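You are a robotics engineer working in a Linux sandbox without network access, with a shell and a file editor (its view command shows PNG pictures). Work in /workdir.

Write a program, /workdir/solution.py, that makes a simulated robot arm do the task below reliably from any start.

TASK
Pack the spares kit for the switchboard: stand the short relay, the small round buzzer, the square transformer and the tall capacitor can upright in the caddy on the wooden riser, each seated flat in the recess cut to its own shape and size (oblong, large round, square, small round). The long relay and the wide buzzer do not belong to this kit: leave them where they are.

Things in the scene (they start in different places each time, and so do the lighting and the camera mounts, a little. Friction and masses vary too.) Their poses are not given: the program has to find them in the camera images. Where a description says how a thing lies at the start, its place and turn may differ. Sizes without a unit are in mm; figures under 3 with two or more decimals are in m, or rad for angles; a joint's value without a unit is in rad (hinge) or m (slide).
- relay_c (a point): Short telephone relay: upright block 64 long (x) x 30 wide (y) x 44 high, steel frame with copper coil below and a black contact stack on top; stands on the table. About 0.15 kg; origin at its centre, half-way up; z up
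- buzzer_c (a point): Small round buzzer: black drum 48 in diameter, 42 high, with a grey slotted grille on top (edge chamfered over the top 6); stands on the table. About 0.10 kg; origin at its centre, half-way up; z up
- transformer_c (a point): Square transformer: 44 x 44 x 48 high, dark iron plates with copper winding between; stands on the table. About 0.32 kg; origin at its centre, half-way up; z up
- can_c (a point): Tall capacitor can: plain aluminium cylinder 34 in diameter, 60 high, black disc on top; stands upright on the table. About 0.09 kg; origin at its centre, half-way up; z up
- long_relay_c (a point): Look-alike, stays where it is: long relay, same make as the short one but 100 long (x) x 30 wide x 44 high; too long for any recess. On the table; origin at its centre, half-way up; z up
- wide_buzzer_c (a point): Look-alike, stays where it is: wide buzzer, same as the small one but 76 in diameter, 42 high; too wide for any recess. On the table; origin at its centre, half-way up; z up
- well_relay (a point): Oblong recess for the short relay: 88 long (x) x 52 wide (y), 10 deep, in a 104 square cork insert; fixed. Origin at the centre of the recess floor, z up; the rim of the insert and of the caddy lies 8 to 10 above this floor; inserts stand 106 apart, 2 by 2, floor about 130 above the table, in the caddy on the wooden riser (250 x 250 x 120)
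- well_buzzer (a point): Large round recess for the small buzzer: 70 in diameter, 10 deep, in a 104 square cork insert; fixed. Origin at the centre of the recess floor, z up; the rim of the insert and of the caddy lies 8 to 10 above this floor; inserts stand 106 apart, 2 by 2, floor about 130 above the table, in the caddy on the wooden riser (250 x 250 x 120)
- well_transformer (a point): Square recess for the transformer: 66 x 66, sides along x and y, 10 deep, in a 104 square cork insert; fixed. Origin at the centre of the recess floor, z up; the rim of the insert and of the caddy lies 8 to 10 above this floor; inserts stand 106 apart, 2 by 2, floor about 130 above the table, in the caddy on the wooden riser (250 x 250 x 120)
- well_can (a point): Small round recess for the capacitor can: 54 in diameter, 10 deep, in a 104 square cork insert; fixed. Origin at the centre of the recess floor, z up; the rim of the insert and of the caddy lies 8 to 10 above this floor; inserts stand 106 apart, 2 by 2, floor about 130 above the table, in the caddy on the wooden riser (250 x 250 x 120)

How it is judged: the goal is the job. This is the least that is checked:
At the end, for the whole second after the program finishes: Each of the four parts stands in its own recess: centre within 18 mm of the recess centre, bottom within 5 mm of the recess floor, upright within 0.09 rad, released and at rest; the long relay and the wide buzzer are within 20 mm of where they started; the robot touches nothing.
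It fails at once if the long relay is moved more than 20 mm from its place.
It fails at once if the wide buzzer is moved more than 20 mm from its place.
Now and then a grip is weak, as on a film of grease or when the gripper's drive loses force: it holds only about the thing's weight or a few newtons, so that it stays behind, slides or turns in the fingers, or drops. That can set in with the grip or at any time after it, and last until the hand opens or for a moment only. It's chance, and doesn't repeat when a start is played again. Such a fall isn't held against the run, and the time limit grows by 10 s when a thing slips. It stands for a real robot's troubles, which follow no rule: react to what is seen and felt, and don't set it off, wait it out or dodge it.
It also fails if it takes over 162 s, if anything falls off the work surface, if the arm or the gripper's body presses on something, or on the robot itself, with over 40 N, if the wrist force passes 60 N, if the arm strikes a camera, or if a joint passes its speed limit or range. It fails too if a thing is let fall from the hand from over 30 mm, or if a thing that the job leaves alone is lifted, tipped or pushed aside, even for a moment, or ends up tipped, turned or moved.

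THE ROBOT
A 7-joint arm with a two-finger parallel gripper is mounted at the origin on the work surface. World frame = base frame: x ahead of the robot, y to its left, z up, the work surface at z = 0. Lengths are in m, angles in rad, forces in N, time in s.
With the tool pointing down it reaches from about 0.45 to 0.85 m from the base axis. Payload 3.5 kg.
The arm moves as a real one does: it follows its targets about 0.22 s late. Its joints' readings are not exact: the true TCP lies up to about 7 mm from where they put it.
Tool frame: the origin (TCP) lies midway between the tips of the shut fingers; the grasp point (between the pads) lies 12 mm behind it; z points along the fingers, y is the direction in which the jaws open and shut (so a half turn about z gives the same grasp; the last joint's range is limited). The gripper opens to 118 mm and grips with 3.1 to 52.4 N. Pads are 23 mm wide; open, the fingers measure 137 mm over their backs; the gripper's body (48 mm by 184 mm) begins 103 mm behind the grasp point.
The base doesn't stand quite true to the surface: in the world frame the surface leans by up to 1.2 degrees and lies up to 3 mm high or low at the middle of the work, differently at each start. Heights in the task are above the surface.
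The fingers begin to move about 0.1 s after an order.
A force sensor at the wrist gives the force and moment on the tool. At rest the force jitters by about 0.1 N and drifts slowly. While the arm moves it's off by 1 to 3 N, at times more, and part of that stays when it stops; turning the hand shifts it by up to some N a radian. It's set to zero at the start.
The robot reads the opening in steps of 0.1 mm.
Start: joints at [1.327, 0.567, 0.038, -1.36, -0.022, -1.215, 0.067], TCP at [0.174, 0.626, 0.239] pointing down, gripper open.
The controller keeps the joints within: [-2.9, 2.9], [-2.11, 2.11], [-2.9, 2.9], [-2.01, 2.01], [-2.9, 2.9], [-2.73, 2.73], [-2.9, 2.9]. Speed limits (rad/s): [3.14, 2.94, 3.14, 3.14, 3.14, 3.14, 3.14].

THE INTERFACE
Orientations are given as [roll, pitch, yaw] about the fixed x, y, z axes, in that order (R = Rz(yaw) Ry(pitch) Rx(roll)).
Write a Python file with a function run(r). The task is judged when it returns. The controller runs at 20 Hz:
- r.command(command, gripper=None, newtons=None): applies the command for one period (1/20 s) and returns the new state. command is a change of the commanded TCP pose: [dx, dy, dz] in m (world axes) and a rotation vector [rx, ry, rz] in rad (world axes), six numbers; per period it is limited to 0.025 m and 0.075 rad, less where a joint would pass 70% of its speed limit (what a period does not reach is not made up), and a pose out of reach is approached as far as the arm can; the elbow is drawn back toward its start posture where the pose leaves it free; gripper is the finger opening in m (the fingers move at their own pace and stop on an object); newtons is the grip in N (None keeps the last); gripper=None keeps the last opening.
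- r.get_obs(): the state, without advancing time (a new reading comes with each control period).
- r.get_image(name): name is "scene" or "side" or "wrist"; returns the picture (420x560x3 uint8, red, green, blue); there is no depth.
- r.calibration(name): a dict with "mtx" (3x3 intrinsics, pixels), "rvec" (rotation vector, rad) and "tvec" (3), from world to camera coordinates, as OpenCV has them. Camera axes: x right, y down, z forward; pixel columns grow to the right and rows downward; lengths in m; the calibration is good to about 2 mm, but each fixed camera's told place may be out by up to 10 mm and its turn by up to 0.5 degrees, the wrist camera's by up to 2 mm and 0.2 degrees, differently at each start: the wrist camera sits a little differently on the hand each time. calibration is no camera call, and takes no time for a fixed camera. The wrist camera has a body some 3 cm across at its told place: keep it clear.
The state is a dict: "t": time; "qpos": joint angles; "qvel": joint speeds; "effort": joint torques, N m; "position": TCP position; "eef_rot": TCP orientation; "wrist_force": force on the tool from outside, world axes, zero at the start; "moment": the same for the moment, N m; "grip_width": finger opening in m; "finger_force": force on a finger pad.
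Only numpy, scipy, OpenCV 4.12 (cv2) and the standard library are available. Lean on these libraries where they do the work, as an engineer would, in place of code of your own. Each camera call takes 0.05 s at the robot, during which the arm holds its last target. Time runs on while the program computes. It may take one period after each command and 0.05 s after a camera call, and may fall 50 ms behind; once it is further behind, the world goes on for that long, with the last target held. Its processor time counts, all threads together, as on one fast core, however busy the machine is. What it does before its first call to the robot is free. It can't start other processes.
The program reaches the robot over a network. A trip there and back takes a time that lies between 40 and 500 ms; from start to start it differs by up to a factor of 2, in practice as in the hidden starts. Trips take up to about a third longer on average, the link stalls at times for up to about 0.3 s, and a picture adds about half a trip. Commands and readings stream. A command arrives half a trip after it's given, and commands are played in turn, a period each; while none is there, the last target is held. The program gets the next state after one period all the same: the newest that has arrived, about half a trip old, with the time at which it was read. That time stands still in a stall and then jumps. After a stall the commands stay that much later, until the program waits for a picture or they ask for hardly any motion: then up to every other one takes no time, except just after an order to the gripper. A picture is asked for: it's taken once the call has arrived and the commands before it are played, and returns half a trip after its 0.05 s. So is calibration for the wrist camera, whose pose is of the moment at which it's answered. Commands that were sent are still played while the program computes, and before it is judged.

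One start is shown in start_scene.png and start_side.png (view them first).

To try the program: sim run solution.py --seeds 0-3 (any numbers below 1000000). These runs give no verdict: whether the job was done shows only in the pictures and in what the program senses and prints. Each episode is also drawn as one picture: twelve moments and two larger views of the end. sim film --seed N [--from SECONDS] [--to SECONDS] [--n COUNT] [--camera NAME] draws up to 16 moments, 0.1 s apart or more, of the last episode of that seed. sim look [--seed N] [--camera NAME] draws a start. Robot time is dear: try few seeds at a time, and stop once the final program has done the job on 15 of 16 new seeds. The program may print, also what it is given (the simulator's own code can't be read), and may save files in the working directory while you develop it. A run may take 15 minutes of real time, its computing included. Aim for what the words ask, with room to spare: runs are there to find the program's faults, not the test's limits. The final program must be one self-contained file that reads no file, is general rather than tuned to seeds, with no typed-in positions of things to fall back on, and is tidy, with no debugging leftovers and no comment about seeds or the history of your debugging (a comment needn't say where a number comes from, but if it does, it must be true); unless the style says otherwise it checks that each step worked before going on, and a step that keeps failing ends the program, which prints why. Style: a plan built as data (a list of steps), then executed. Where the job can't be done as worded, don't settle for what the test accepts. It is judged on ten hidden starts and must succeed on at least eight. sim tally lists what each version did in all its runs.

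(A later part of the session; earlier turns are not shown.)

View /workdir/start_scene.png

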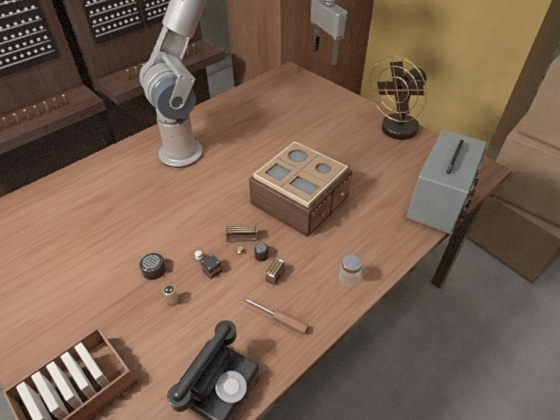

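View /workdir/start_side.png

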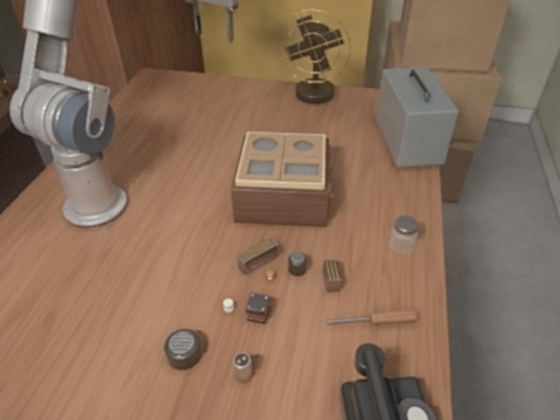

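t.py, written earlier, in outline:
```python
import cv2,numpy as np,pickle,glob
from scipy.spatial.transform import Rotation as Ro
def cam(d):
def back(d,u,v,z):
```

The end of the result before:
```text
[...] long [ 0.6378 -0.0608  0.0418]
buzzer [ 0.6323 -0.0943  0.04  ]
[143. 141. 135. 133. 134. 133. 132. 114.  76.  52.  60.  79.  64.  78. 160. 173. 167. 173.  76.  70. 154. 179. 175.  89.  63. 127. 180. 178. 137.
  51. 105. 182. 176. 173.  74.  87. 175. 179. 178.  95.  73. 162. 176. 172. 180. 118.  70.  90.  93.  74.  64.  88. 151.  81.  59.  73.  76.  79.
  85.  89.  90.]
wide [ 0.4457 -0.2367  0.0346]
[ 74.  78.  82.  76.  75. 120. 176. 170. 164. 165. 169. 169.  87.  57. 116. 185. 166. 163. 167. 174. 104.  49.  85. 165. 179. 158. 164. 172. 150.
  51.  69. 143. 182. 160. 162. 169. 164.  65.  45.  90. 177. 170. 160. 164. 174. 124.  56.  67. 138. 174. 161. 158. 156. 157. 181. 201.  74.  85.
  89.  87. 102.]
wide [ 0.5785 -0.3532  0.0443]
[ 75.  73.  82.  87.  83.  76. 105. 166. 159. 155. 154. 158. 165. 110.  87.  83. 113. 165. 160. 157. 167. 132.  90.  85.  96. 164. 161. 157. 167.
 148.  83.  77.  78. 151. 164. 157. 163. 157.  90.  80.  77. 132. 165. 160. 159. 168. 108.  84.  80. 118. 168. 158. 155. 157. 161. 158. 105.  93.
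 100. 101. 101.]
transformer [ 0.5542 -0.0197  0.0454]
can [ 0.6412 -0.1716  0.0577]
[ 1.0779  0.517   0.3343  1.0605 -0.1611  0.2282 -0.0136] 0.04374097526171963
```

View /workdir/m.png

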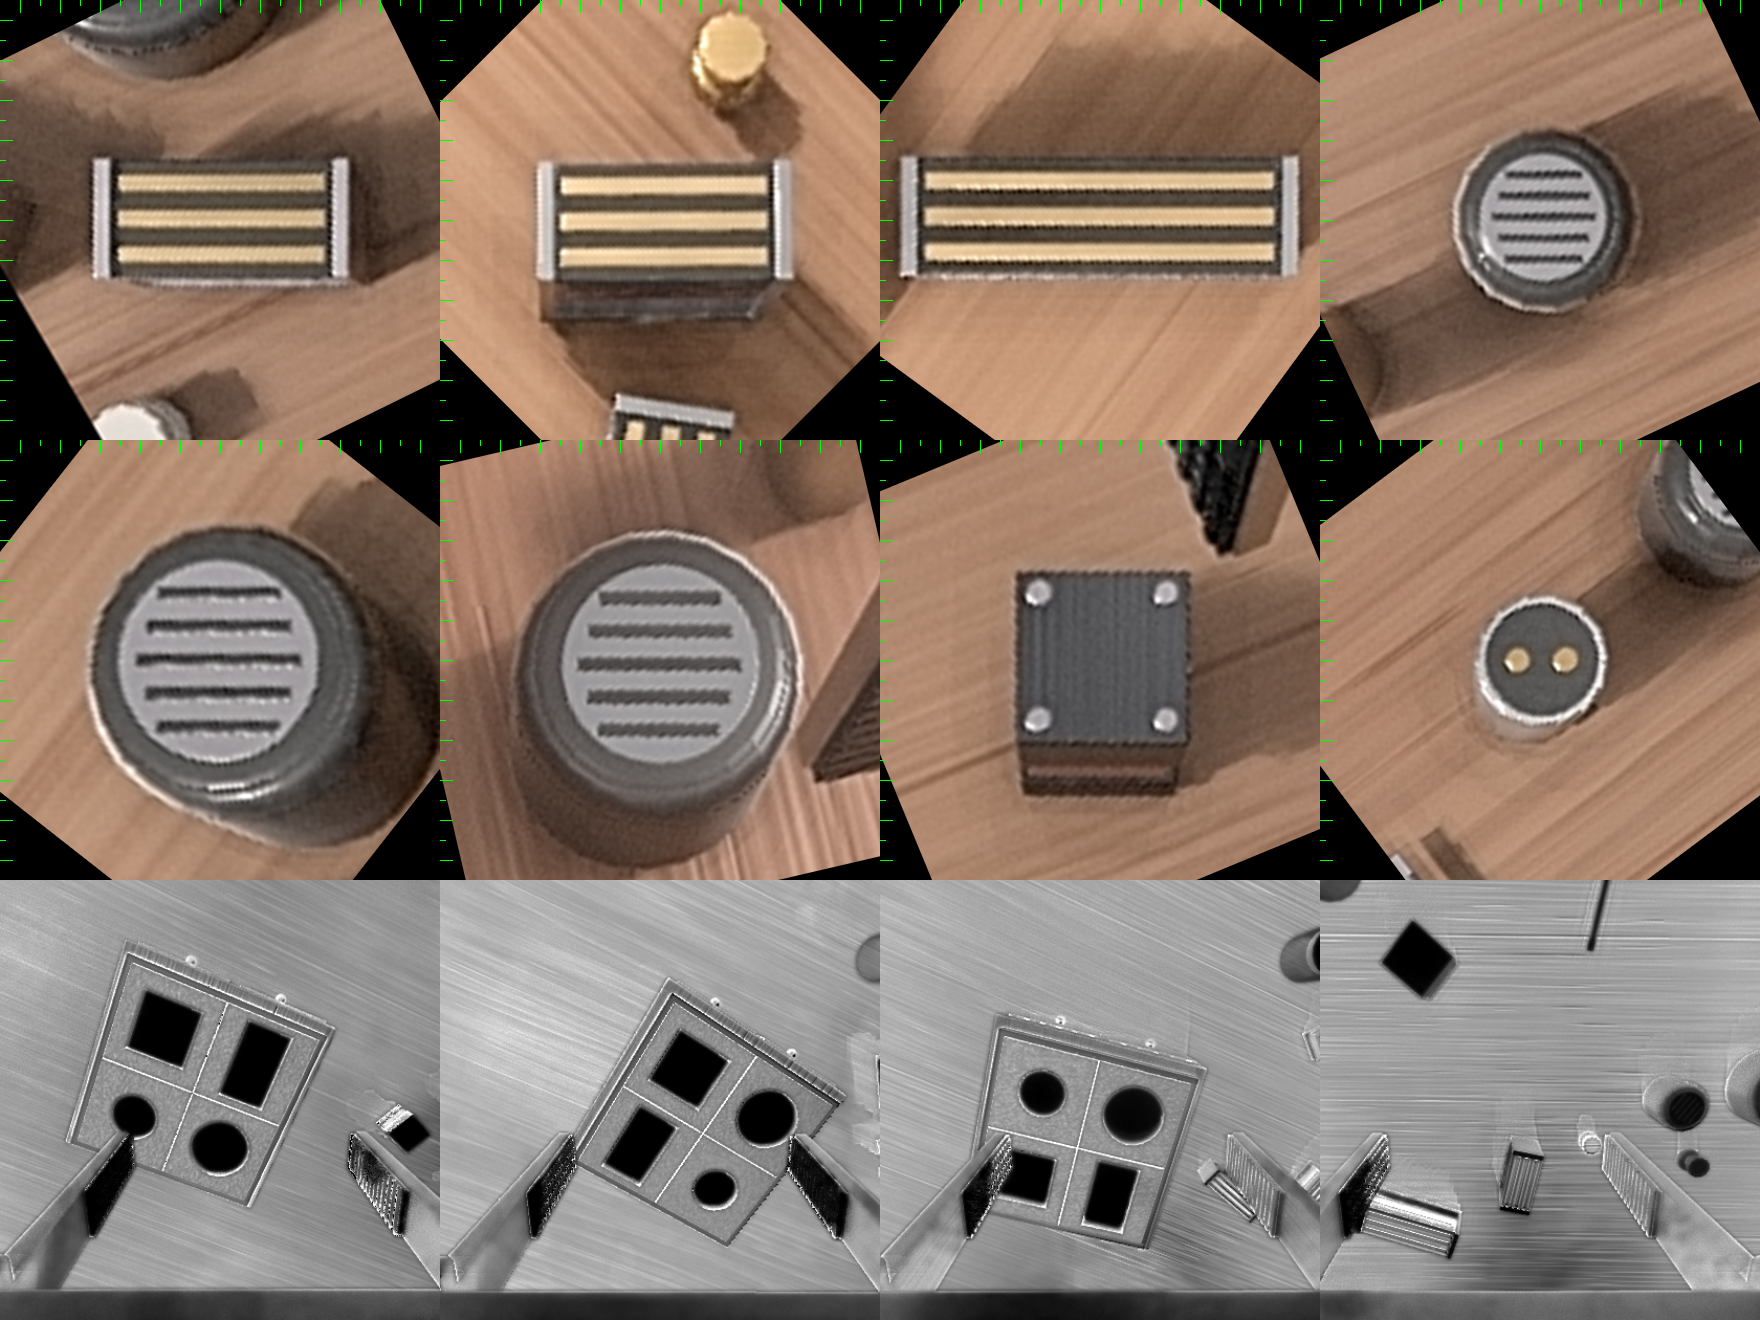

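```bash
cd /workdir; cat > t4.py <<'E'
from t import *
from scipy.optimize import least_squares
D,L=pickle.load(open(sorted(glob.glob('d/e1*'))[0],'rb'))
import itertools
def fk(q,p,sg):
    T=np.eye(3);x=np.zeros(3)
    off=[[0,0,0],[p[4],p[7],p[0]],[0,0,0],[p[5],p[8],p[1]],[0,0,0],[p[6],p[9],p[2]],[p[10],p[11],0]]
    for a,o,qq in zip([[0,0,1],[0,1,0],[0,0,1],[0,-1,0],[0,0,sg],[0,-1,0],[0,0,1]],off,q):
        x=x+T@o;T=T@Ro.from_rotvec(np.array(a)*qq).as_matrix()
    return x+T@[0,0,p[3]]
for sg in (1,-1):
  p0=np.r_[.3,.5,.4,.3,np.zeros(8)]
  s=least_squares(lambda p:np.concatenate([fk(o['qpos'],p,sg)-o['position'] for o in L[::4]]+[(p-p0)*.003]),p0);print(s.x,abs(s.fun).max())
  if sg==1:
    for q2 in np.arange(-.2,.9,.1): print(fk([0,q2,0,-2.01,0,-(np.pi-q2-2.01),0],s.x,1))
E
python3 t4.py
```

```text
[ 0.2827  0.5143  0.3945  0.3394  0.      0.      0.      0.0827 -0.0691 -0.023  -0.     -0.023 ] 0.0002480355251062275
[ 0.2811 -0.0324  0.3539]
[ 0.3207 -0.0324  0.3238]
[ 0.3571 -0.0324  0.2899]
[ 0.3899 -0.0324  0.2525]
[ 0.4188 -0.0324  0.212 ]
[ 0.4436 -0.0324  0.1688]
[ 0.4639 -0.0324  0.1234]
[ 0.4795 -0.0324  0.0762]
[ 0.4904 -0.0324  0.0277]
[ 0.4964 -0.0324 -0.0217]
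[ 0.4974 -0.0324 -0.0714]
[-0.0578  0.5136  0.395  -0.0026  0.0012  0.      0.0008  0.084  -0.1649  0.0242  0.0004  0.0242] 0.0023326384014077384
```

```bash
cd /workdir; cat > t5.py <<'E'
from t import *
fs=sorted(glob.glob('d/e1*'))
D,L=pickle.load(open(fs[1],'rb'))
for o in L:
    if 8.0<o['t']<9.3: print(round(o['t'],2),o['position'],abs(o['qvel']).max().round(3),o['wrist_force'])
D,L=pickle.load(open(fs[0],'rb'))
def tri(obs):
    A=0;b=0
    for d,u,v in obs:
        K,R,t=cam(d);e=-R.T@t;w=R.T@np.linalg.inv(K)@[u,v,1];w/=np.linalg.norm(w);P=np.eye(3)-np.outer(w,w);A=A+P;b=b+P@e
    return np.linalg.solve(A,b)
print('phone',tri([(D[0],232,327),(D[1],935-560,358)]),'jar',tri([(D[0],354,261),(D[1],962-560,227)]),'fan',tri([(D[0],404,60),(D[1],868-560,12)]))
E
python3 t5.py
```

```text
8.01 [0.5675 0.0665 0.2852] 0.387 [-0.7215  0.163   1.9429]
8.06 [0.5688 0.0543 0.2898] 0.376 [-0.7899 -0.1852  1.8466]
8.11 [0.5701 0.0427 0.2941] 0.362 [ 2.1742 -0.2293  3.1007]
8.16 [0.5712 0.0318 0.298 ] 0.343 [ 0.1268 -1.5139  1.0793]
8.21 [0.5723 0.0216 0.3017] 0.32 [-1.3207 -0.8452 -0.1703]
8.26 [0.5732 0.0125 0.3051] 0.294 [ 0.0764 -0.0408 -0.6501]
8.31 [0.5742 0.0045 0.3083] 0.26 [-0.4864  0.5798 -0.7221]
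8.36 [ 0.5756 -0.0022  0.3114] 0.225 [-0.8389 -0.525   0.1363]
8.41 [ 0.5768 -0.0078  0.3142] 0.187 [ 0.5487 -0.5293  0.1122]
8.46 [ 0.5777 -0.0125  0.3163] 0.149 [ 1.5235 -1.1083 -0.0085]
8.51 [ 0.5782 -0.0162  0.3178] 0.113 [-0.0214 -0.8697 -0.0974]
8.56 [ 0.5785 -0.0189  0.3188] 0.083 [ 0.2629 -0.4559 -0.559 ]
8.61 [ 0.5787 -0.0206  0.3193] 0.064 [ 0.0208 -0.8842 -0.924 ]
8.66 [ 0.5789 -0.0207  0.3197] 0.073 [ 0.1318 -0.3994 -0.2758]
8.71 [ 0.5792 -0.0199  0.3199] 0.081 [ 0.1848 -0.3348 -0.6619]
8.76 [ 0.5794 -0.019   0.3201] 0.076 [ 0.177   0.2313 -0.4244]
8.81 [ 0.5797 -0.019   0.3204] 0.067 [ 0.0443 -0.5632 -0.0031]
8.86 [ 0.5799 -0.0191  0.3206] 0.061 [-0.2414 -0.349  -0.0286]
8.91 [ 0.5801 -0.0192  0.3208] 0.056 [-0.2283 -0.1252  0.0066]
8.96 [ 0.5803 -0.0193  0.321 ] 0.056 [-0.3065 -0.2329 -0.2052]
9.01 [ 0.5805 -0.0193  0.3212] 0.054 [-0.4141 -0.059  -0.0153]
phone [ 0.7806 -0.3825  0.1328] jar [0.8359 0.0105 0.0873] fan [0.5009 0.6228 0.3506]
```

```bash
cd /workdir; cat > solution.py <<'E'
"""Pack the switchboard spares kit: four parts, each stood in its own recess.

Things are found by matching drawings of their top faces to the camera pictures.
The job is a list of steps (build_plan) that execute() works through.  Every step
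checks its result; a failed step sends the plan back, and one that keeps failing
ends the program.
"""
from collections import Counter
from dataclasses import dataclass, replace
from itertools import product
from typing import Callable, Optional

import cv2
import numpy as np
from scipy.ndimage import map_coordinates
from scipy.optimize import least_squares, linear_sum_assignment
from scipy.spatial.transform import Rotation

UP = np.array([0.0, 0.0, 1.0])

# Arm and hand
SHOULDER = np.array([0.0, 0.0, 0.283])
WRIST_TO_TCP = 0.339
WRIST_RANGE = (0.507, 0.885)   # usable distances from shoulder to wrist
MAX_TWIST = 2.4                # hand yaw, measured from the arm's direction
STEP_LENGTH, STEP_TURN = 0.023, 0.07
FULL_OPEN = 0.118
FINGER_THICKNESS, FINGER_WIDTH = 0.012, 0.023
GRIP_FORCE, SEAT_GRIP_FORCE, CONTACT_FORCE = 40.0, 18.0, 4.0

# Caddy
FLOOR_HEIGHT, RECESS_DEPTH, INSERT_PITCH, RISER_SIZE = 0.130, 0.010, 0.106, 0.250

# Working heights and margins
TRAVEL_HEIGHT = 0.225          # fingertips and a held part clear the packed caddy
SURVEY_HEIGHT = 0.35
TIP_HEIGHT = 0.018             # fingertips above the bottom of a gripped part
JAW_MARGIN = 0.010             # gap on each side of a part before gripping it
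GOOD_MATCH = 0.72


class StepFailed(Exception):
    """A step did not have the result it should."""


def wrap(angle, period=2 * np.pi):
    return (angle + period / 2) % period - period / 2


def azimuth(point):
    return np.arctan2(point[1], point[0])


def turn(yaw, pitch=0.0, roll=0.0):
    return Rotation.from_euler("xyz", [roll, pitch, yaw])


def at_height(point, z):
    return np.array([point[0], point[1], z])


def patch(length, width, spacing=0.003):
    """Points that cover a level rectangle about the origin."""
    xs, ys = (np.linspace(-s / 2, s / 2, int(s / spacing) + 2) for s in (length, width))
    return np.array(list(product(xs, ys, [0.0])))


# ---------------------------------------------------------------- drawings (mm)

WOOD, CORK, FELT = (165, 118, 92), (190, 145, 108), (130, 130, 130)
DARK, STEEL, BRASS = (78, 78, 78), (180, 180, 182), (225, 195, 145)


def features(rgb, blur):
    """Two channels that lighting changes little: log brightness and warmth of colour."""
    rgb = rgb.astype(np.float32) + 12
    fine, coarse = (cv2.GaussianBlur(rgb, (0, 0), sigma) for sigma in (blur, 2.5 * blur))
    red, blue = coarse[..., 0], coarse[..., 2]
    brightness = np.log(cv2.cvtColor(fine, cv2.COLOR_RGB2GRAY))
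    return np.dstack([brightness, 3 * (red - blue) / (red + blue)])


def box(length, width, x=0.0, y=0.0):
    return lambda u, v: (abs(u - x) <= length / 2) & (abs(v - y) <= width / 2)


def disc(diameter, x=0.0, y=0.0):
    return lambda u, v: np.hypot(u - x, v - y) <= diameter / 2


class Face:
    """A flat pattern drawn from (shape, colour) layers; the first layer is its outline."""

    PIXEL_SIZES = np.array([0.0005, 0.0008, 0.0011, 0.0016, 0.004])

    def __init__(self, layers, size, symmetry, turns, weights=(1, 1), grain=1.0):
        self.res = grain / 4000
        self.middle = int(2 * size / grain) + 40
        index = np.arange(-self.middle, self.middle + 1)
        cols, rows = np.meshgrid(index, index)
        u, v = cols * grain / 4, rows * grain / 4
        picture = np.full(u.shape + (3,), WOOD, np.uint8)
        for shape, colour in layers:
            picture[shape(u, v)] = colour
        inside = layers[0][0](u, v)
        self.weights = np.float32(weights)
        self.turns = np.arange(turns) * symmetry / turns
        self.blurred = [features(picture, 0.8 * p / self.res) * self.weights for p in self.PIXEL_SIZES]
        self.mask = cv2.dilate(np.uint8(inside), cv2.getStructuringElement(cv2.MORPH_ELLIPSE, (17, 17)))
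        self.sampled = inside & (cols % 4 == 0) & (rows % 4 == 0)
        self.points = np.c_[u[self.sampled], v[self.sampled], np.zeros(self.sampled.sum())] / 1000
        self.radius = np.linalg.norm(self.points, axis=1).max()

    def seen_with(self, pixel_size):
        return self.blurred[np.argmin(abs(self.PIXEL_SIZES - pixel_size))]

    def stamp(self, yaw, res):
        """The turned pattern and its mask, at `res` metres a pixel."""
        half = int(self.radius / res) + 3
        warp = cv2.getRotationMatrix2D((self.middle, self.middle), -np.degrees(yaw), self.res / res)
        warp[:, 2] += half - self.middle
        return [cv2.warpAffine(image, warp, (2 * half + 1,) * 2) for image in (self.seen_with(res), self.mask)]


def relay_face(length):
    frame = [(box(4, 30, x=side * (length / 2 - 2)), STEEL) for side in (-1, 1)]
    contacts = [(box(length - 12, 4.2, y=y), BRASS) for y in (-9, 0, 9)]
    return Face([(box(length, 30), DARK)] + frame + contacts, length, np.pi, 24)


def buzzer_face(d):
    slots = [(box(d * (0.54 - 0.07 * abs(k)), 0.04 * d, y=0.11 * d * k), DARK) for k in range(-2, 3)]
    return Face([(disc(d - 6), DARK), (disc(0.66 * d), STEEL)] + slots, d, np.pi, 10)


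def transformer_face():
    screws = [(disc(6, x, y), STEEL) for x, y in product((-16, 16), repeat=2)]
    return Face([(box(44, 44), DARK)] + screws, 44, np.pi / 2, 8)


def can_face():
    terminals = [(disc(6, x), BRASS) for x in (-6, 6)]
    return Face([(disc(33), STEEL), (disc(28), DARK)] + terminals, 34, np.pi, 6)


def recess_face(shape):
    return Face([(box(98, 98), CORK), (shape, FELT)], 98, np.pi, 2, weights=(0, 1), grain=2.0)


CADDY_FACE = Face([(box(220, 220), CORK)] + [(disc(66, x, y), FELT) for x, y in product((-53, 53), repeat=2)],
                  220, np.pi / 2, 12, weights=(0.3, 1), grain=4.0)


@dataclass(frozen=True, eq=False)
class Part:
    name: str
    size: tuple                       # length, width, height
    symmetry: Optional[float]         # the turn that leaves its outline the same; None if round
    face: Face
    recess: Optional[Face] = None     # None for the look-alikes
    recess_size: Optional[tuple] = None

    @property
    def height(self):
        return self.size[2]

    def footprint(self):
        points = patch(*self.size[:2], spacing=0.0015)
        return points if self.symmetry else points[np.linalg.norm(points, axis=1) <= self.size[0] / 2]


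KIT = [
    Part("transformer", (0.044, 0.044, 0.048), np.pi / 2, transformer_face(), recess_face(box(66, 66)), (0.066, 0.066)),
    Part("small buzzer", (0.048, 0.048, 0.042), None, buzzer_face(48), recess_face(disc(70)), (0.070, 0.070)),
    Part("short relay", (0.064, 0.030, 0.044), np.pi, relay_face(64), recess_face(box(88, 52)), (0.088, 0.052)),
    Part("capacitor can", (0.034, 0.034, 0.060), None, can_face(), recess_face(disc(54)), (0.054, 0.054)),
]
LOOK_ALIKES = [
    Part("long relay", (0.100, 0.030, 0.044), np.pi, relay_face(100)),
    Part("wide buzzer", (0.076, 0.076, 0.042), None, buzzer_face(76)),
]


# ---------------------------------------------------------------------- vision

@dataclass
class Sighting:
    """Where a face is: its centre and yaw, how well it matched, and where it was seen from."""
    centre: np.ndarray
    yaw: float
    score: float = 0.0
    eye: Optional[np.ndarray] = None


def normalised(samples):
    samples = samples - samples.mean(axis=0)
    return samples.ravel() / (np.linalg.norm(samples) + 1e-9)


class View:
    """A picture, with the place (eye) and orientation (camera to world) it was taken from."""

    def __init__(self, rgb, intrinsics, eye, rotation, blockers=()):
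        self.rgb, self.eye, self.focal = rgb, eye, intrinsics[0, 0]
        self.projection = intrinsics @ rotation.inv().as_matrix()
        self.features = features(rgb, 0.7)
        self.clear = np.ones(rgb.shape[:2], np.uint8)
        for corners in blockers:
            cv2.fillConvexPoly(self.clear, cv2.convexHull(np.int32(self.project(corners))), 0)

    def project(self, points):
        rays = (points - self.eye) @ self.projection.T
        return rays[:, :2] / rays[:, 2:]

    def sample(self, image, points):
        return map_coordinates(image, self.project(points).T[::-1], order=1, output=float)

    def from_above(self, image, corner, cells, res):
        """`image` laid out on the level square that begins at `corner`."""
        homography = self.projection @ np.c_[[res, 0, 0], [0, res, 0], corner - self.eye]
        return cv2.warpPerspective(image, homography, (cells, cells),
                                   flags=cv2.WARP_INVERSE_MAP | cv2.INTER_LINEAR)

    def search(self, face, around, reach, count=1, res=0.0016, turns=None):
        """The best rough matches of a level face within `reach` of the point `around`."""
        turns = face.turns if turns is None else turns
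        stamps = [face.stamp(yaw, res) for yaw in turns]
        span = int(reach / res)
        half = span + len(stamps[0][1]) // 2
        corner = around - [half * res, half * res, 0]
        plane = self.from_above(self.features, corner, 2 * half + 1, res) * face.weights
        clear = self.from_above(self.clear, corner, 2 * half + 1, res)

        # The contrast is normalised once, under the mean of all the turned masks.
        window = np.mean([mask for _, mask in stamps], axis=0, dtype=np.float32)

        def local_mean(image):
            return cv2.matchTemplate(np.float32(image), window / window.sum(), cv2.TM_CCORR)

        variance = local_mean((plane ** 2).sum(axis=2)) - sum(local_mean(c) ** 2 for c in cv2.split(plane))
        scores = []
        for stamp, mask in stamps:
            kernel = np.zeros_like(stamp)
            kernel[mask > 0] = normalised(stamp[mask > 0]).reshape(-1, 2)
            scores.append(cv2.matchTemplate(plane, kernel, cv2.TM_CCORR))
        best = np.max(scores, axis=0) / np.sqrt(window.sum() * np.maximum(variance, 0.02))
        best *= local_mean(clear) > 0.9
        found = []
        for _ in range(count):
            _, score, _, (col, row) = cv2.minMaxLoc(best)
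            yaw = turns[np.argmax([s[row, col] for s in scores])]
            found.append(Sighting(around + [(col - span) * res, (row - span) * res, 0], yaw, score, self.eye))
            cv2.circle(best, (col, row), int(face.radius / res), 0, -1)
        return found

    def mismatch(self, face, distance):
        """A function that compares the face, put at (centre, rotation), with the picture."""
        expected = normalised(face.seen_with(distance / self.focal)[face.sampled])

        def residual(centre, rotation):
            points = rotation.apply(face.points) + centre
            seen = np.stack([self.sample(self.features[..., c], points) for c in (0, 1)], axis=1)
            return normalised(seen * face.weights) - expected
        return residual

    def refine(self, face, guess):
        """Fit the place and yaw of a level face; its apparent size gives the distance."""
        residual = self.mismatch(face, np.linalg.norm(guess.centre - self.eye))
        limits = np.array([0.03, 0.03, 0.03, 0.5])
        fit = least_squares(lambda d: residual(guess.centre + d[:3], turn(guess.yaw + d[3])), np.zeros(4),
                            x_scale=[0.001, 0.001, 0.004, 0.04], ftol=1e-3, max_nfev=15)
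        centre, yaw = guess.centre + fit.x[:3], guess.yaw + fit.x[3]
        visible = self.sample(self.clear, turn(yaw).apply(face.points) + centre).mean()
        return Sighting(centre, yaw, (1 - fit.cost) * visible * np.all(abs(fit.x) < limits), self.eye)

    def find(self, face, around, reach, count=1, turns=None):
        rough = self.search(face, around, reach, count, turns=turns)
        return max((self.refine(face, guess) for guess in rough), key=lambda s: s.score)

    def not_table(self):
        """Mask of the pixels whose colour is not that of the table, in light or in shadow."""
        red, green, blue = cv2.split(cv2.GaussianBlur(np.float32(self.rgb) + 4, (0, 0), 1.2))
        warmth = (red - blue) / (red + blue)
        hue = (green - blue) / np.maximum(red - blue, 1)
        odd = (warmth < 0.5 * np.median(warmth)) | (abs(hue - np.median(hue)) > 0.17)
        return cv2.morphologyEx(np.uint8(odd), cv2.MORPH_OPEN, np.ones((3, 3)))


def fuse(sightings):
    """Triangulate; the distance along a line of sight counts far less than its direction."""
    weights = []
    for s in sightings:
        ray = (s.centre - s.eye) / np.linalg.norm(s.centre - s.eye)
        weights.append(np.eye(3) - 0.998 * np.outer(ray, ray))
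    centre = np.linalg.solve(sum(weights), sum(w @ s.centre for w, s in zip(weights, sightings)))
    return replace(max(sightings, key=lambda s: s.score), centre=centre)


class ClearanceMap:
    """Distance to the nearest obstacle, on a level square about a point."""

    RES, CELLS = 0.002, 161

    def __init__(self, around, views, solid_points, free_points):
        self.corner = around - np.array([1, 1, 0]) * self.RES * (self.CELLS // 2)
        votes, looks = np.zeros((2, self.CELLS, self.CELLS))
        for view, odd in views:
            votes += view.from_above(odd * view.clear, self.corner, self.CELLS, self.RES)
            looks += view.from_above(view.clear, self.corner, self.CELLS, self.RES)
        solid = (votes > 0.7 * looks) & (cv2.dilate(self.mark(free_points), np.ones((7, 7))) == 0)
        solid |= self.mark(solid_points) > 0
        outside, inside = (cv2.distanceTransform(np.uint8(m), cv2.DIST_L2, 5) for m in (~solid, solid))
        self.distance = (np.minimum(outside, self.CELLS) - inside) * self.RES

    def cells(self, points):
        return ((points - self.corner)[:, 1::-1] / self.RES).T

    def mark(self, points):
        edges = np.arange(self.CELLS + 1) - 0.5
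        return np.uint8(np.histogram2d(*self.cells(points), bins=[edges, edges])[0] > 0)

    def least(self, points):
        return map_coordinates(self.distance, self.cells(points), order=1, mode="nearest").min()


# ---------------------------------------------------------------------- motion

@dataclass
class Pose:
    """A hand pose with level jaws: pointing down, turned by yaw, pitched about the jaw axis."""
    position: np.ndarray
    yaw: float
    pitch: float = 0.0

    @property
    def rotation(self):
        return turn(self.yaw, self.pitch, np.pi)

    @property
    def twist(self):
        return wrap(self.yaw - azimuth(self.position))

    def moved(self, offset):
        return replace(self, position=self.position + offset)

    def at(self, z):
        return replace(self, position=at_height(self.position, z))

    def overreach(self):
        """How far the wrist is beyond (+) or short of (-) its usable range."""
        distance = np.linalg.norm(self.position - self.rotation.apply([0, 0, WRIST_TO_TCP]) - SHOULDER)
        return distance - np.clip(distance, *WRIST_RANGE)

    def reachable(self):
        return self.overreach() == 0 and abs(self.twist) < MAX_TWIST

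    def within_reach(self):
        """This pose, shifted toward or away from the base as far as the arm needs."""
        pose, outward = self, turn(azimuth(self.position)).apply([1, 0, 0])
        for _ in range(6):
            pose = pose.moved(-outward * pose.overreach())
        return pose

    def polar(self):
        x, y, z = self.position
        return np.array([np.hypot(x, y), azimuth(self.position), z, self.twist, self.pitch])

    @staticmethod
    def from_polar(radius, bearing, z, twist=0.0, pitch=0.0):
        return Pose(np.array([radius * np.cos(bearing), radius * np.sin(bearing), z]), bearing + twist, pitch)


class Arm:
    """Smooth moves, the gripper and the cameras, on top of the robot's interface."""

    def __init__(self, robot):
        self.robot = robot
        self.intrinsics, eye, rotation = self.camera("wrist")
        self.state = robot.get_obs()
        position, hand = self.measured()
        self.mount = hand.inv().apply(eye - position), hand.inv() * rotation
        self.target = Pose(position, self.state["eef_rot"][2])

    def camera(self, name):
        told = self.robot.calibration(name)
        rotation = Rotation.from_rotvec(np.ravel(told["rvec"])).inv()
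        return np.array(told["mtx"]), -rotation.apply(np.ravel(told["tvec"])), rotation

    def measured(self):
        return np.array(self.state["position"]), Rotation.from_euler("xyz", self.state["eef_rot"])

    def send(self, pose, opening=None, force=None):
        change = np.r_[pose.position - self.target.position, (pose.rotation * self.target.rotation.inv()).as_rotvec()]
        self.state = self.robot.command(change, opening, force)
        self.target = pose

    def wait(self, periods):
        for _ in range(periods):
            self.send(self.target)

    def move(self, goal, speed=1.0, watch=None):
        """Swing about the base to `goal`, calling `watch` after every period."""
        start, change = self.target.polar(), goal.polar() - self.target.polar()
        length = np.linalg.norm(change[:3] * [1, max(start[0], start[0] + change[0]), 1])
        angle = np.hypot(change[1] + change[3], change[4])
        periods = int(max(length / STEP_LENGTH, angle / STEP_TURN) / speed) + 1
        pace = np.convolve(np.ones(periods), np.hanning(9)[1:-1])
        for share in np.cumsum(pace) / pace.sum():
            self.send(Pose.from_polar(*(start + share * change)))
            if watch:
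                watch()

    def arrive(self):
        """Wait until the readings show the hand at its target."""
        for _ in range(50):
            position, rotation = self.measured()
            turn_left = (rotation * self.target.rotation.inv()).magnitude()
            if np.linalg.norm(position - self.target.position) < 0.0035 and turn_left < 0.02:
                return
            self.wait(1)
        self.target = Pose(position, self.state["eef_rot"][2], self.state["eef_rot"][1])
        raise StepFailed("the hand did not reach its target")

    def mean_force(self, periods=4):
        readings = []
        for _ in range(periods):
            self.wait(1)
            readings.append(self.state["wrist_force"][2])
        return np.mean(readings)

    def touch_down(self, lowest, watch):
        """Creep down until something pushes back; False if nothing does above z = `lowest`.

        The target leads the measured hand by only a few millimetres, which bounds the
        force however late the readings are.
        """
        unloaded = self.mean_force()
        for _ in range(240):
            watch()
            z = self.state["position"][2]
            if self.state["wrist_force"][2] - unloaded > CONTACT_FORCE:
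                return True
            if z < lowest:
                break
            self.send(self.target.moved(-UP * np.clip(self.target.position[2] - z + 0.0055, 0, 0.0007)))
        return False

    def set_jaws(self, opening, force=None):
        self.send(self.target, opening, force)

    def await_jaws(self, done):
        for _ in range(60):
            if done(self.state["grip_width"], self.state["finger_force"]):
                return True
            self.wait(1)
        return False

    def fixed_view(self, name):
        return View(self.robot.get_image(name), *self.camera(name))

    def look(self, settle=7):
        """A wrist picture taken at rest, with the hand masked out."""
        self.wait(settle)
        rgb = self.robot.get_image("wrist")
        self.state = self.robot.get_obs()
        position, hand = self.measured()
        gap = self.state["grip_width"] / 2
        blocks = [((-0.028, 0.028), (-0.1, 0.1), (-0.12, -0.112))]
        blocks += [((-0.014, 0.014), (side * gap, side * (gap + 0.014)), (-0.115, 0.002)) for side in (-1, 1)]
        blockers = [position + hand.apply(list(product(*block))) for block in blocks]
        return View(rgb, self.intrinsics, position + hand.apply(self.mount[0]), hand * self.mount[1], blockers)

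    def travel(self, goal, watch=None):
        """Go to a pose at or above travel height, rising straight up first if need be."""
        if self.target.position[2] < TRAVEL_HEIGHT - 0.001:
            self.move(self.target.at(TRAVEL_HEIGHT).within_reach(), watch=watch)
        self.move(goal.within_reach(), watch=watch)

    def stereo(self, pose, baseline):
        """Two pictures from either side of `pose`, the nearer side first."""
        sides = [pose.moved(pose.rotation.apply([0, side * baseline / 2, 0])) for side in (-1, 1)]
        views = []
        for side in sorted(sides, key=lambda s: np.linalg.norm(s.position - self.target.position)):
            self.travel(side)
            views.append(self.look())
        return views


# ----------------------------------------------------------------------- steps

@dataclass
class Grasp:
    pose: Pose
    width: float
    clearance: float


class Job:
    """What is known about the scene, and the steps that the plan is made of."""

    def __init__(self, robot):
        self.arm = Arm(robot)
        self.caddy = None        # sighting of the caddy's top
        self.recesses = {}       # part -> sighting of its recess floor
        self.tops = {}           # part -> latest sighting of its top face
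        self.table_views = []    # (view, not-table mask) pairs that show the clutter
        self.grasp = None

    def find_caddy(self):
        views = [self.arm.fixed_view(name) for name in ("side", "scene")]
        ahead = np.array([WRIST_RANGE[0], 0, FLOOR_HEIGHT])
        rough = [(view, view.search(CADDY_FACE, ahead, 0.7, res=0.006)[0]) for view in views]
        view, guess = max(rough, key=lambda pair: pair[1].score)
        if guess.score < 0.5:
            raise StepFailed("the caddy is not in view")
        self.caddy = guess

    def measure_recesses(self):
        bearing = azimuth(self.caddy.centre)
        yaw = bearing + wrap(self.caddy.yaw - bearing, np.pi / 2)
        above = Pose(self.caddy.centre + turn(yaw).apply([-0.06, 0, 0.16]), yaw)
        views = self.arm.stereo(above, 0.14)
        slots = self.caddy.centre + turn(yaw).apply(list(product((-1, 1), (-1, 1), [0]))) * INSERT_PITCH / 2
        turns = [yaw, yaw + np.pi / 2]
        scores = [[sum(view.search(part.recess, slot, 0.03, turns=turns)[0].score for view in views)
                   for slot in slots] for part in KIT]
        for part, slot in zip(KIT, slots[linear_sum_assignment(scores, maximize=True)[1]]):
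            seen = [view.find(part.recess, slot, 0.03, turns=turns) for view in views]
            if min(s.score for s in seen) < 0.85:
                raise StepFailed(f"the recess for the {part.name} was not recognised")
            # What shows is the floor cropped by the rim, so it appears half-way up the recess.
            recess = fuse(seen)
            self.recesses[part] = replace(recess, centre=recess.centre - UP * RECESS_DEPTH / 2)
        floors = np.array([recess.centre for recess in self.recesses.values()])
        spokes = floors - floors.mean(axis=0)
        if np.any(abs(np.linalg.norm(spokes, axis=1) - INSERT_PITCH / np.sqrt(2)) > 0.006):
            raise StepFailed("the recesses do not lie two by two")
        yaw += np.mean([wrap(azimuth(spoke) - np.pi / 4 - yaw, np.pi / 2) for spoke in spokes])
        self.caddy = Sighting(floors.mean(axis=0), yaw)

    def survey(self):
        """Sweep the reachable table until every part and look-alike is recognised."""
        side = -np.sign(azimuth(self.caddy.centre))
        stations = [(0.52, 0.0), (0.52, 0.3), (0.52, 0.6), (0.52, 0.9), (0.68, 0.6), (0.68, 0.15), (0.68, -0.3)]
        candidates, self.table_views = [], []
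        for radius, bearing in stations:
            station = Pose.from_polar(radius, side * bearing, SURVEY_HEIGHT)
            self.arm.travel(station)
            view = self.arm.look()
            self.table_views.append((view, view.not_table()))
            for part in KIT + LOOK_ALIKES:
                for guess in view.search(part.face, at_height(station.position, part.height), 0.25, 2, res=0.002):
                    if guess.score > 0.3:
                        candidates.append((part, view.refine(part.face, guess)))
            self.tops = {}
            for part, seen in sorted(candidates, key=lambda c: -c[1].score):
                taken = any(np.linalg.norm((seen.centre - top.centre)[:2]) < 0.04 for top in self.tops.values())
                if seen.score > GOOD_MATCH and part not in self.tops and not taken:
                    self.tops[part] = seen
            missing = [part.name for part in KIT + LOOK_ALIKES if part not in self.tops]
            if not missing and len(self.table_views) > 1:
                for part in self.tops:
                    self.relocate(part, [view for view, _ in self.table_views], 0.02)
                return
        raise StepFailed("could not find the " + ", ".join(missing))

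    def relocate(self, part, views, reach):
        """Update where a part stands; returns the number of views that show it."""
        seen = [view.find(part.face, self.tops[part].centre, reach) for view in views]
        seen = [s for s in seen if s.score > GOOD_MATCH]
        if seen:
            self.tops[part] = fuse(seen)
        return len(seen)

    def footprint(self, part):
        return self.tops[part].centre + turn(self.tops[part].yaw).apply(part.footprint())

    def choose_grasp(self, part):
        """The reachable grasp that leaves the most room around fingers, body and camera."""
        top = self.tops[part]
        tips = top.centre - UP * (part.height - TIP_HEIGHT)
        others = [self.footprint(other) for other in self.tops if other is not part]
        riser = self.caddy.centre + turn(self.caddy.yaw).apply(RISER_POINTS)
        if tips[2] > FLOOR_HEIGHT:
            views, riser = [], riser[:0]
        else:
            views = self.table_views
        low = ClearanceMap(tips, views, np.vstack(others + [riser]), self.footprint(part))
        high = ClearanceMap(tips + UP * 0.1, views, riser, self.footprint(part))

        options = []
        for offset in np.arange(0, 2 * np.pi, np.pi / 2 if part.symmetry else np.pi / 18):
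            yaw = offset + (top.yaw if part.symmetry else 0)
            width = part.size[1] if abs(np.cos(offset)) > 0.5 else part.size[0]
            poses = (Pose(tips, yaw, pitch) for pitch in sorted(np.linspace(-0.32, 0.32, 17), key=abs))
            pose = next((p for p in poses if p.reachable()), None)
            if pose is None:
                continue
            sweep = JAW_MARGIN + FINGER_THICKNESS
            fingers = np.vstack([patch(FINGER_WIDTH, sweep) + [0, side * (width + sweep) / 2, 0] for side in (-1, 1)])
            clearance = min(low.least(tips + turn(yaw).apply(fingers)),
                            high.least(tips + pose.rotation.apply(BODY_POINTS)) - 0.005)
            merit = min(clearance, 0.02) - 0.003 * abs(pose.twist) - 0.02 * abs(pose.pitch) - 0.2 * width
            options.append((merit, Grasp(pose, width, clearance)))
        if not options:
            raise StepFailed("it is out of reach")
        return max(options, key=lambda option: option[0])[1]

    def aim(self, part):
        """Measure the part from close by and settle on a grasp."""
        self.arm.set_jaws(FULL_OPEN, GRIP_FORCE)
        pose = self.choose_grasp(part).pose
        views = self.arm.stereo(pose.at(max(TRAVEL_HEIGHT, pose.position[2] + 0.16)), 0.10)
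        if self.relocate(part, views, 0.04) < 2:
            raise StepFailed("it does not stand where it was seen")
        self.grasp = self.choose_grasp(part)
        if self.grasp.clearance < 0.002:
            raise StepFailed("there is no room for the fingers")

    def pick(self, part):
        arm, grasp = self.arm, self.grasp
        opening = grasp.width + 2 * JAW_MARGIN
        arm.set_jaws(opening, GRIP_FORCE)
        arm.travel(grasp.pose.at(TRAVEL_HEIGHT))
        arm.move(grasp.pose.moved(UP * (part.height - TIP_HEIGHT + 0.012)))
        if not arm.await_jaws(lambda width, _: abs(width - opening) < 0.002):
            raise StepFailed("the jaws did not take their opening")
        arm.move(grasp.pose, speed=0.2)
        arm.wait(3)
        arm.set_jaws(0.0, GRIP_FORCE)
        arm.await_jaws(lambda width, force: force > GRIP_FORCE / 2 or width < grasp.width - 0.006)
        if abs(arm.state["grip_width"] - grasp.width) > 0.005:
            raise StepFailed("the jaws did not close on it")

    def check_held(self):
        if self.arm.state["grip_width"] < self.grasp.width - 0.006:
            raise StepFailed("it slipped out of the fingers")

    def seated_pose(self, part, top_in_hand, yaw_in_hand, pitch):
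        """The hand pose that stands the held part in the middle of its recess."""
        recess = self.recesses[part]
        yaw = self.caddy.yaw
        if part.symmetry:
            yaw += wrap(recess.yaw - yaw_in_hand - yaw, part.symmetry)
        for offset in sorted(np.arange(-np.pi, np.pi, part.symmetry or np.pi / 4), key=abs):
            pose = Pose(recess.centre + UP * part.height, yaw + offset, pitch)
            pose = pose.moved(-pose.rotation.apply(top_in_hand))
            if pose.reachable():
                return pose
        raise StepFailed("its recess is out of reach")

    def carry(self, part):
        arm, top = self.arm, self.tops[part]
        position, hand = arm.measured()
        self.top_in_hand = hand.inv().apply(top.centre - position) * [1, 0, 1]
        self.yaw_in_hand = top.yaw - self.grasp.pose.yaw
        pose = self.seated_pose(part, self.top_in_hand, self.yaw_in_hand, self.grasp.pose.pitch)
        arm.travel(pose.at(TRAVEL_HEIGHT), watch=self.check_held)
        arm.move(pose.moved(UP * 0.03), watch=self.check_held)

    def seat(self, part):
        arm = self.arm
        view = arm.look()
        self.check_held()
        position, hand = arm.measured()
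        expected = position + hand.apply(self.top_in_hand)
        seen = view.find(part.face, expected, 0.015)
        print("in hand", part.name, hand.inv().apply(seen.centre - expected), seen.score)
        pose = self.seated_pose(part, self.top_in_hand, self.yaw_in_hand, self.grasp.pose.pitch)
        arm.set_jaws(0.0, SEAT_GRIP_FORCE)
        arm.move(pose.moved(UP * 0.012), watch=self.check_held)
        arm.arrive()
        if not arm.touch_down(pose.position[2] - 0.012, self.check_held):
            raise StepFailed("it did not meet the recess floor")
        print("contact", arm.state["position"] - pose.position)

    def release(self, part):
        arm = self.arm
        opening = self.grasp.width + 2 * JAW_MARGIN
        arm.send(arm.target.at(arm.state["position"][2] - 0.001))
        arm.set_jaws(opening)
        if not arm.await_jaws(lambda width, _: width > opening - 0.012):
            raise StepFailed("the jaws did not open")
        arm.move(arm.target.moved(UP * 0.06))
        arm.set_jaws(FULL_OPEN)
        arm.move(arm.target.moved(UP * 0.06))
        view = arm.look()
        recess = self.recesses[part]
        self.tops[part] = view.find(part.face, recess.centre + UP * part.height, 0.03)
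        print("placed", self.tops[part].centre - recess.centre - UP * part.height, wrap(self.tops[part].yaw - recess.yaw, np.pi / 2), self.tops[part].score)


RISER_POINTS = patch(RISER_SIZE + 0.01, RISER_SIZE + 0.01, spacing=0.0014)
BODY_POINTS = np.vstack([patch(0.048, 0.184, 0.008) + [0, 0, -0.115], patch(0.04, 0.04, 0.008) + [0.08, 0, -0.185]])


def run(r):
    job = Job(r)
    job.find_caddy(); job.measure_recesses(); job.survey()
    for part in KIT:
        try:
            for f in (job.aim, job.pick, job.carry, job.seat, job.release):
                f(part)
        except StepFailed as e:
            print("FAILED", part.name, e)
            job.arm.set_jaws(0.08); job.arm.wait(10); job.arm.move(job.arm.target.at(.3)); job.arm.look()
E
cat > dbg_tail.py <<'E'

# ---- development wrapper
import pickle, time
np.set_printoptions(precision=4, suppress=True, linewidth=160)
_run = run
_V = []; _L = []; _E = []
_vi = View.__init__
def _init(self, *a):
    _V.append((_L[-1][0]['t'] if _L else 0, _E[-1] if _E else '', a, _L[-1][0] if _L else None)); _vi(self, *a)
View.__init__ = _init
def _wrap(n):
    f = getattr(Job, n)
    def g(self, *a):
        t0 = self.arm.state['t']; c0 = time.process_time(); _E.append(n + ' ' + (a[0].name if a else ''))
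        try: return f(self, *a)
        finally:
            x = ''
            if n == 'measure_recesses': x = [(s.centre, round(float(s.score), 2)) for s in self.recesses.values()][:1], self.caddy.yaw
            if n == 'survey': x = [(p.name[:7], round(float(s.score), 2)) for p, s in self.tops.items()], len(self.table_views)
            if n == 'aim' and self.grasp: x = self.grasp.pose.polar(), self.grasp.width, round(self.grasp.clearance, 3), round(float(self.tops[a[0]].score), 2)
            if x != '' or _VERB: print('%.1f-%.1f %s' % (t0, self.arm.state['t'], _E[-1]), x)
    g.__name__ = n
    setattr(Job, n, g)
_VERB = False
for _n in 'find_caddy measure_recesses survey aim pick lift carry align seat release inspect recover stand_up'.split():
    if hasattr(Job, _n): _wrap(_n)
class _P:
    def __init__(s, r): s.r = r
    def __getattr__(s, n): return getattr(s.r, n)
    def command(s, c, g=None, n=None):
        o = s.r.command(c, g, n); _L.append((o, c, g, n, _E[-1] if _E else '')); return o
def run(r):
    key = int(abs(r.calibration('scene')['tvec'][0]) * 1e6)
    try: _run(_P(r))
    finally:
        print('log', key); pickle.dump((_V, _L), open('/workdir/d/r_%d.pkl' % key, 'wb'))
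E
cat solution.py dbg_tail.py > dbg.py; sim run dbg.py --seeds 1-3
```

```text
seed 1: ran (50.47 s, 3.83 s of it while the program computed)
  peaks (forces smoothed over 0.04 s; joint_speed as a share of its limit): {'wrist_N': 32.38, 'joint_speed': 0.56}
  printed:
    0.1-3.7 measure_recesses  ([(array([0.3927, 0.3031, 0.1185]), 0.99)], np.float64(0.15138458529364165))
    3.7-10.0 survey  ([('short r', 0.93), ('long re', 0.91), ('capacit', 0.91), ('wide bu', 0.88), ('small b', 0.88), ('transfo', 0.86)], 3)
    10.0-14.5 aim transformer (array([ 0.6973, -0.0214,  0.0083, -2.27  ,  0.    ]), 0.044, np.float32(0.011), 0.87)
    in hand transformer [-0.0119  0.0115 -0.0067] 0.08488140631856564
    contact [-0.0001 -0.0001  0.0077]
    placed [0.0021 0.0009 0.0091] 0.0004535279538431247 0.7226226680882222
    24.6-28.0 aim small buzzer (array([ 0.6203, -0.4316,  0.0141,  1.6533,  0.    ]), 0.048, np.float32(0.026), 0.86)
    in hand small buzzer [-0.0023 -0.0012  0.004 ] 0.6920642618303071
    contact [0.0007 0.0004 0.0102]
    placed [-0.0004  0.0013  0.007 ] -0.174571792873087 0.8110005557469006
    37.2-40.0 aim short relay (array([ 0.5004, -0.2192,  0.0169,  0.0123,  0.04  ]), 0.03, np.float32(0.022), 0.92)
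    FAILED short relay its recess is out of reach
    44.6-47.5 aim capacitor can (array([ 0.6613, -0.6872,  0.0157, -0.36  ,  0.    ]), 0.034, np.float32(-0.003), 0.95)
    FAILED capacitor can there is no room for the fingers
    log 382113
seed 2: ran (52.49 s, 3.77 s of it while the program computed)
  peaks (forces smoothed over 0.04 s; joint_speed as a share of its limit): {'wrist_N': 28.62, 'joint_speed': 0.65}
  printed:
    0.0-3.6 measure_recesses  ([(array([0.5608, 0.2409, 0.1274]), 1.0)], np.float64(-0.158786046920939))
    3.6-9.2 survey  ([('short r', 0.96), ('capacit', 0.94), ('long re', 0.94), ('transfo', 0.92), ('small b', 0.83), ('wide bu', 0.83)], 3)
    9.2-13.4 aim transformer (array([ 0.5654, -0.5438,  0.0051,  1.1214,  0.    ]), 0.044, np.float32(0.021), 0.85)
    in hand transformer [-0.0032  0.0143 -0.0125] 0.1089194739364931
    contact [ 0.0003  0.0002 -0.0031]
    placed [ 0.0027 -0.001   0.0021] 0.0028116452846960183 0.8005583083144067
    23.6-27.3 aim small buzzer (array([ 0.6777, -0.7225,  0.0049, -0.8483,  0.    ]), 0.048, np.float32(0.001), 0.87)
    FAILED small buzzer there is no room for the fingers
    28.9-32.6 aim short relay (array([ 0.5799, -0.2174,  0.0132,  1.0086,  0.    ]), 0.064, np.float32(0.038), 0.91)
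    in hand short relay [0.0004 0.0004 0.0016] 0.7477323228260842
    contact [0.0004 0.0004 0.0036]
    placed [ 0.0006 -0.0007  0.0013] 0.0004050956805814465 0.8216211823788098
    43.1-46.2 aim capacitor can (array([ 0.4756, -0.5074,  0.0118, -0.3653,  0.12  ]), 0.034, np.float32(0.006), 0.96)
    FAILED capacitor can it slipped out of the fingers
    log 367469
seed 3: ran (53.03 s, 2.73 s of it while the program computed)
  peaks (forces smoothed over 0.04 s; joint_speed as a share of its limit): {'wrist_N': 36.02, 'joint_speed': 0.61}
  printed:
    0.1-3.7 measure_recesses  ([(array([0.5652, 0.3422, 0.1267]), 1.0)], np.float64(0.020498904109072957))
    3.7-7.7 survey  ([('short r', 0.95), ('capacit', 0.93), ('long re', 0.9), ('small b', 0.88), ('transfo', 0.87), ('wide bu', 0.84)], 2)
    7.7-11.2 aim transformer (array([ 0.5553, -0.0318,  0.0186, -0.3605,  0.    ]), 0.044, np.float32(0.014), 0.9)
    in hand transformer [-0.0078  0.013  -0.0079] 0.08920142853716777
    contact [0.0001 0.0003 0.0054]
    placed [-0.003  -0.0003 -0.0046] 0.002861077999682826 0.734593165010619
    20.5-23.7 aim small buzzer (array([ 0.6402, -0.1547,  0.0008,  1.7255,  0.    ]), 0.048, np.float32(0.027), 0.87)
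    in hand small buzzer [0.0056 0.0002 0.0013] 0.34838561249333244
    FAILED small buzzer it did not meet the recess floor
    34.7-37.9 aim short relay (array([ 0.5858, -0.4393,  0.0047, -0.0115,  0.    ]), 0.064, np.float32(-0.009), 0.94)
    FAILED short relay there is no room for the fingers
    39.6-42.0 aim capacitor can (array([ 0.6655, -0.2584,  0.0198, -0.7888,  0.    ]), 0.034, np.float32(0.004), 0.95)
    in hand capacitor can [-0.0026  0.0119 -0.0176] 0.08417674904485427
    contact [-0.0009 -0.0004  0.0067]
    placed [-0.0011 -0.0002  0.0053] 0.4351341626011487 0.9499129981021349
    log 361812
seed 1 drawn, picture: /workdir/pics/film_7_1.png
seed 2 drawn, picture: /workdir/pics/film_7_2.png
seed 3 drawn, picture: /workdir/pics/film_7_3.png
3 run
```

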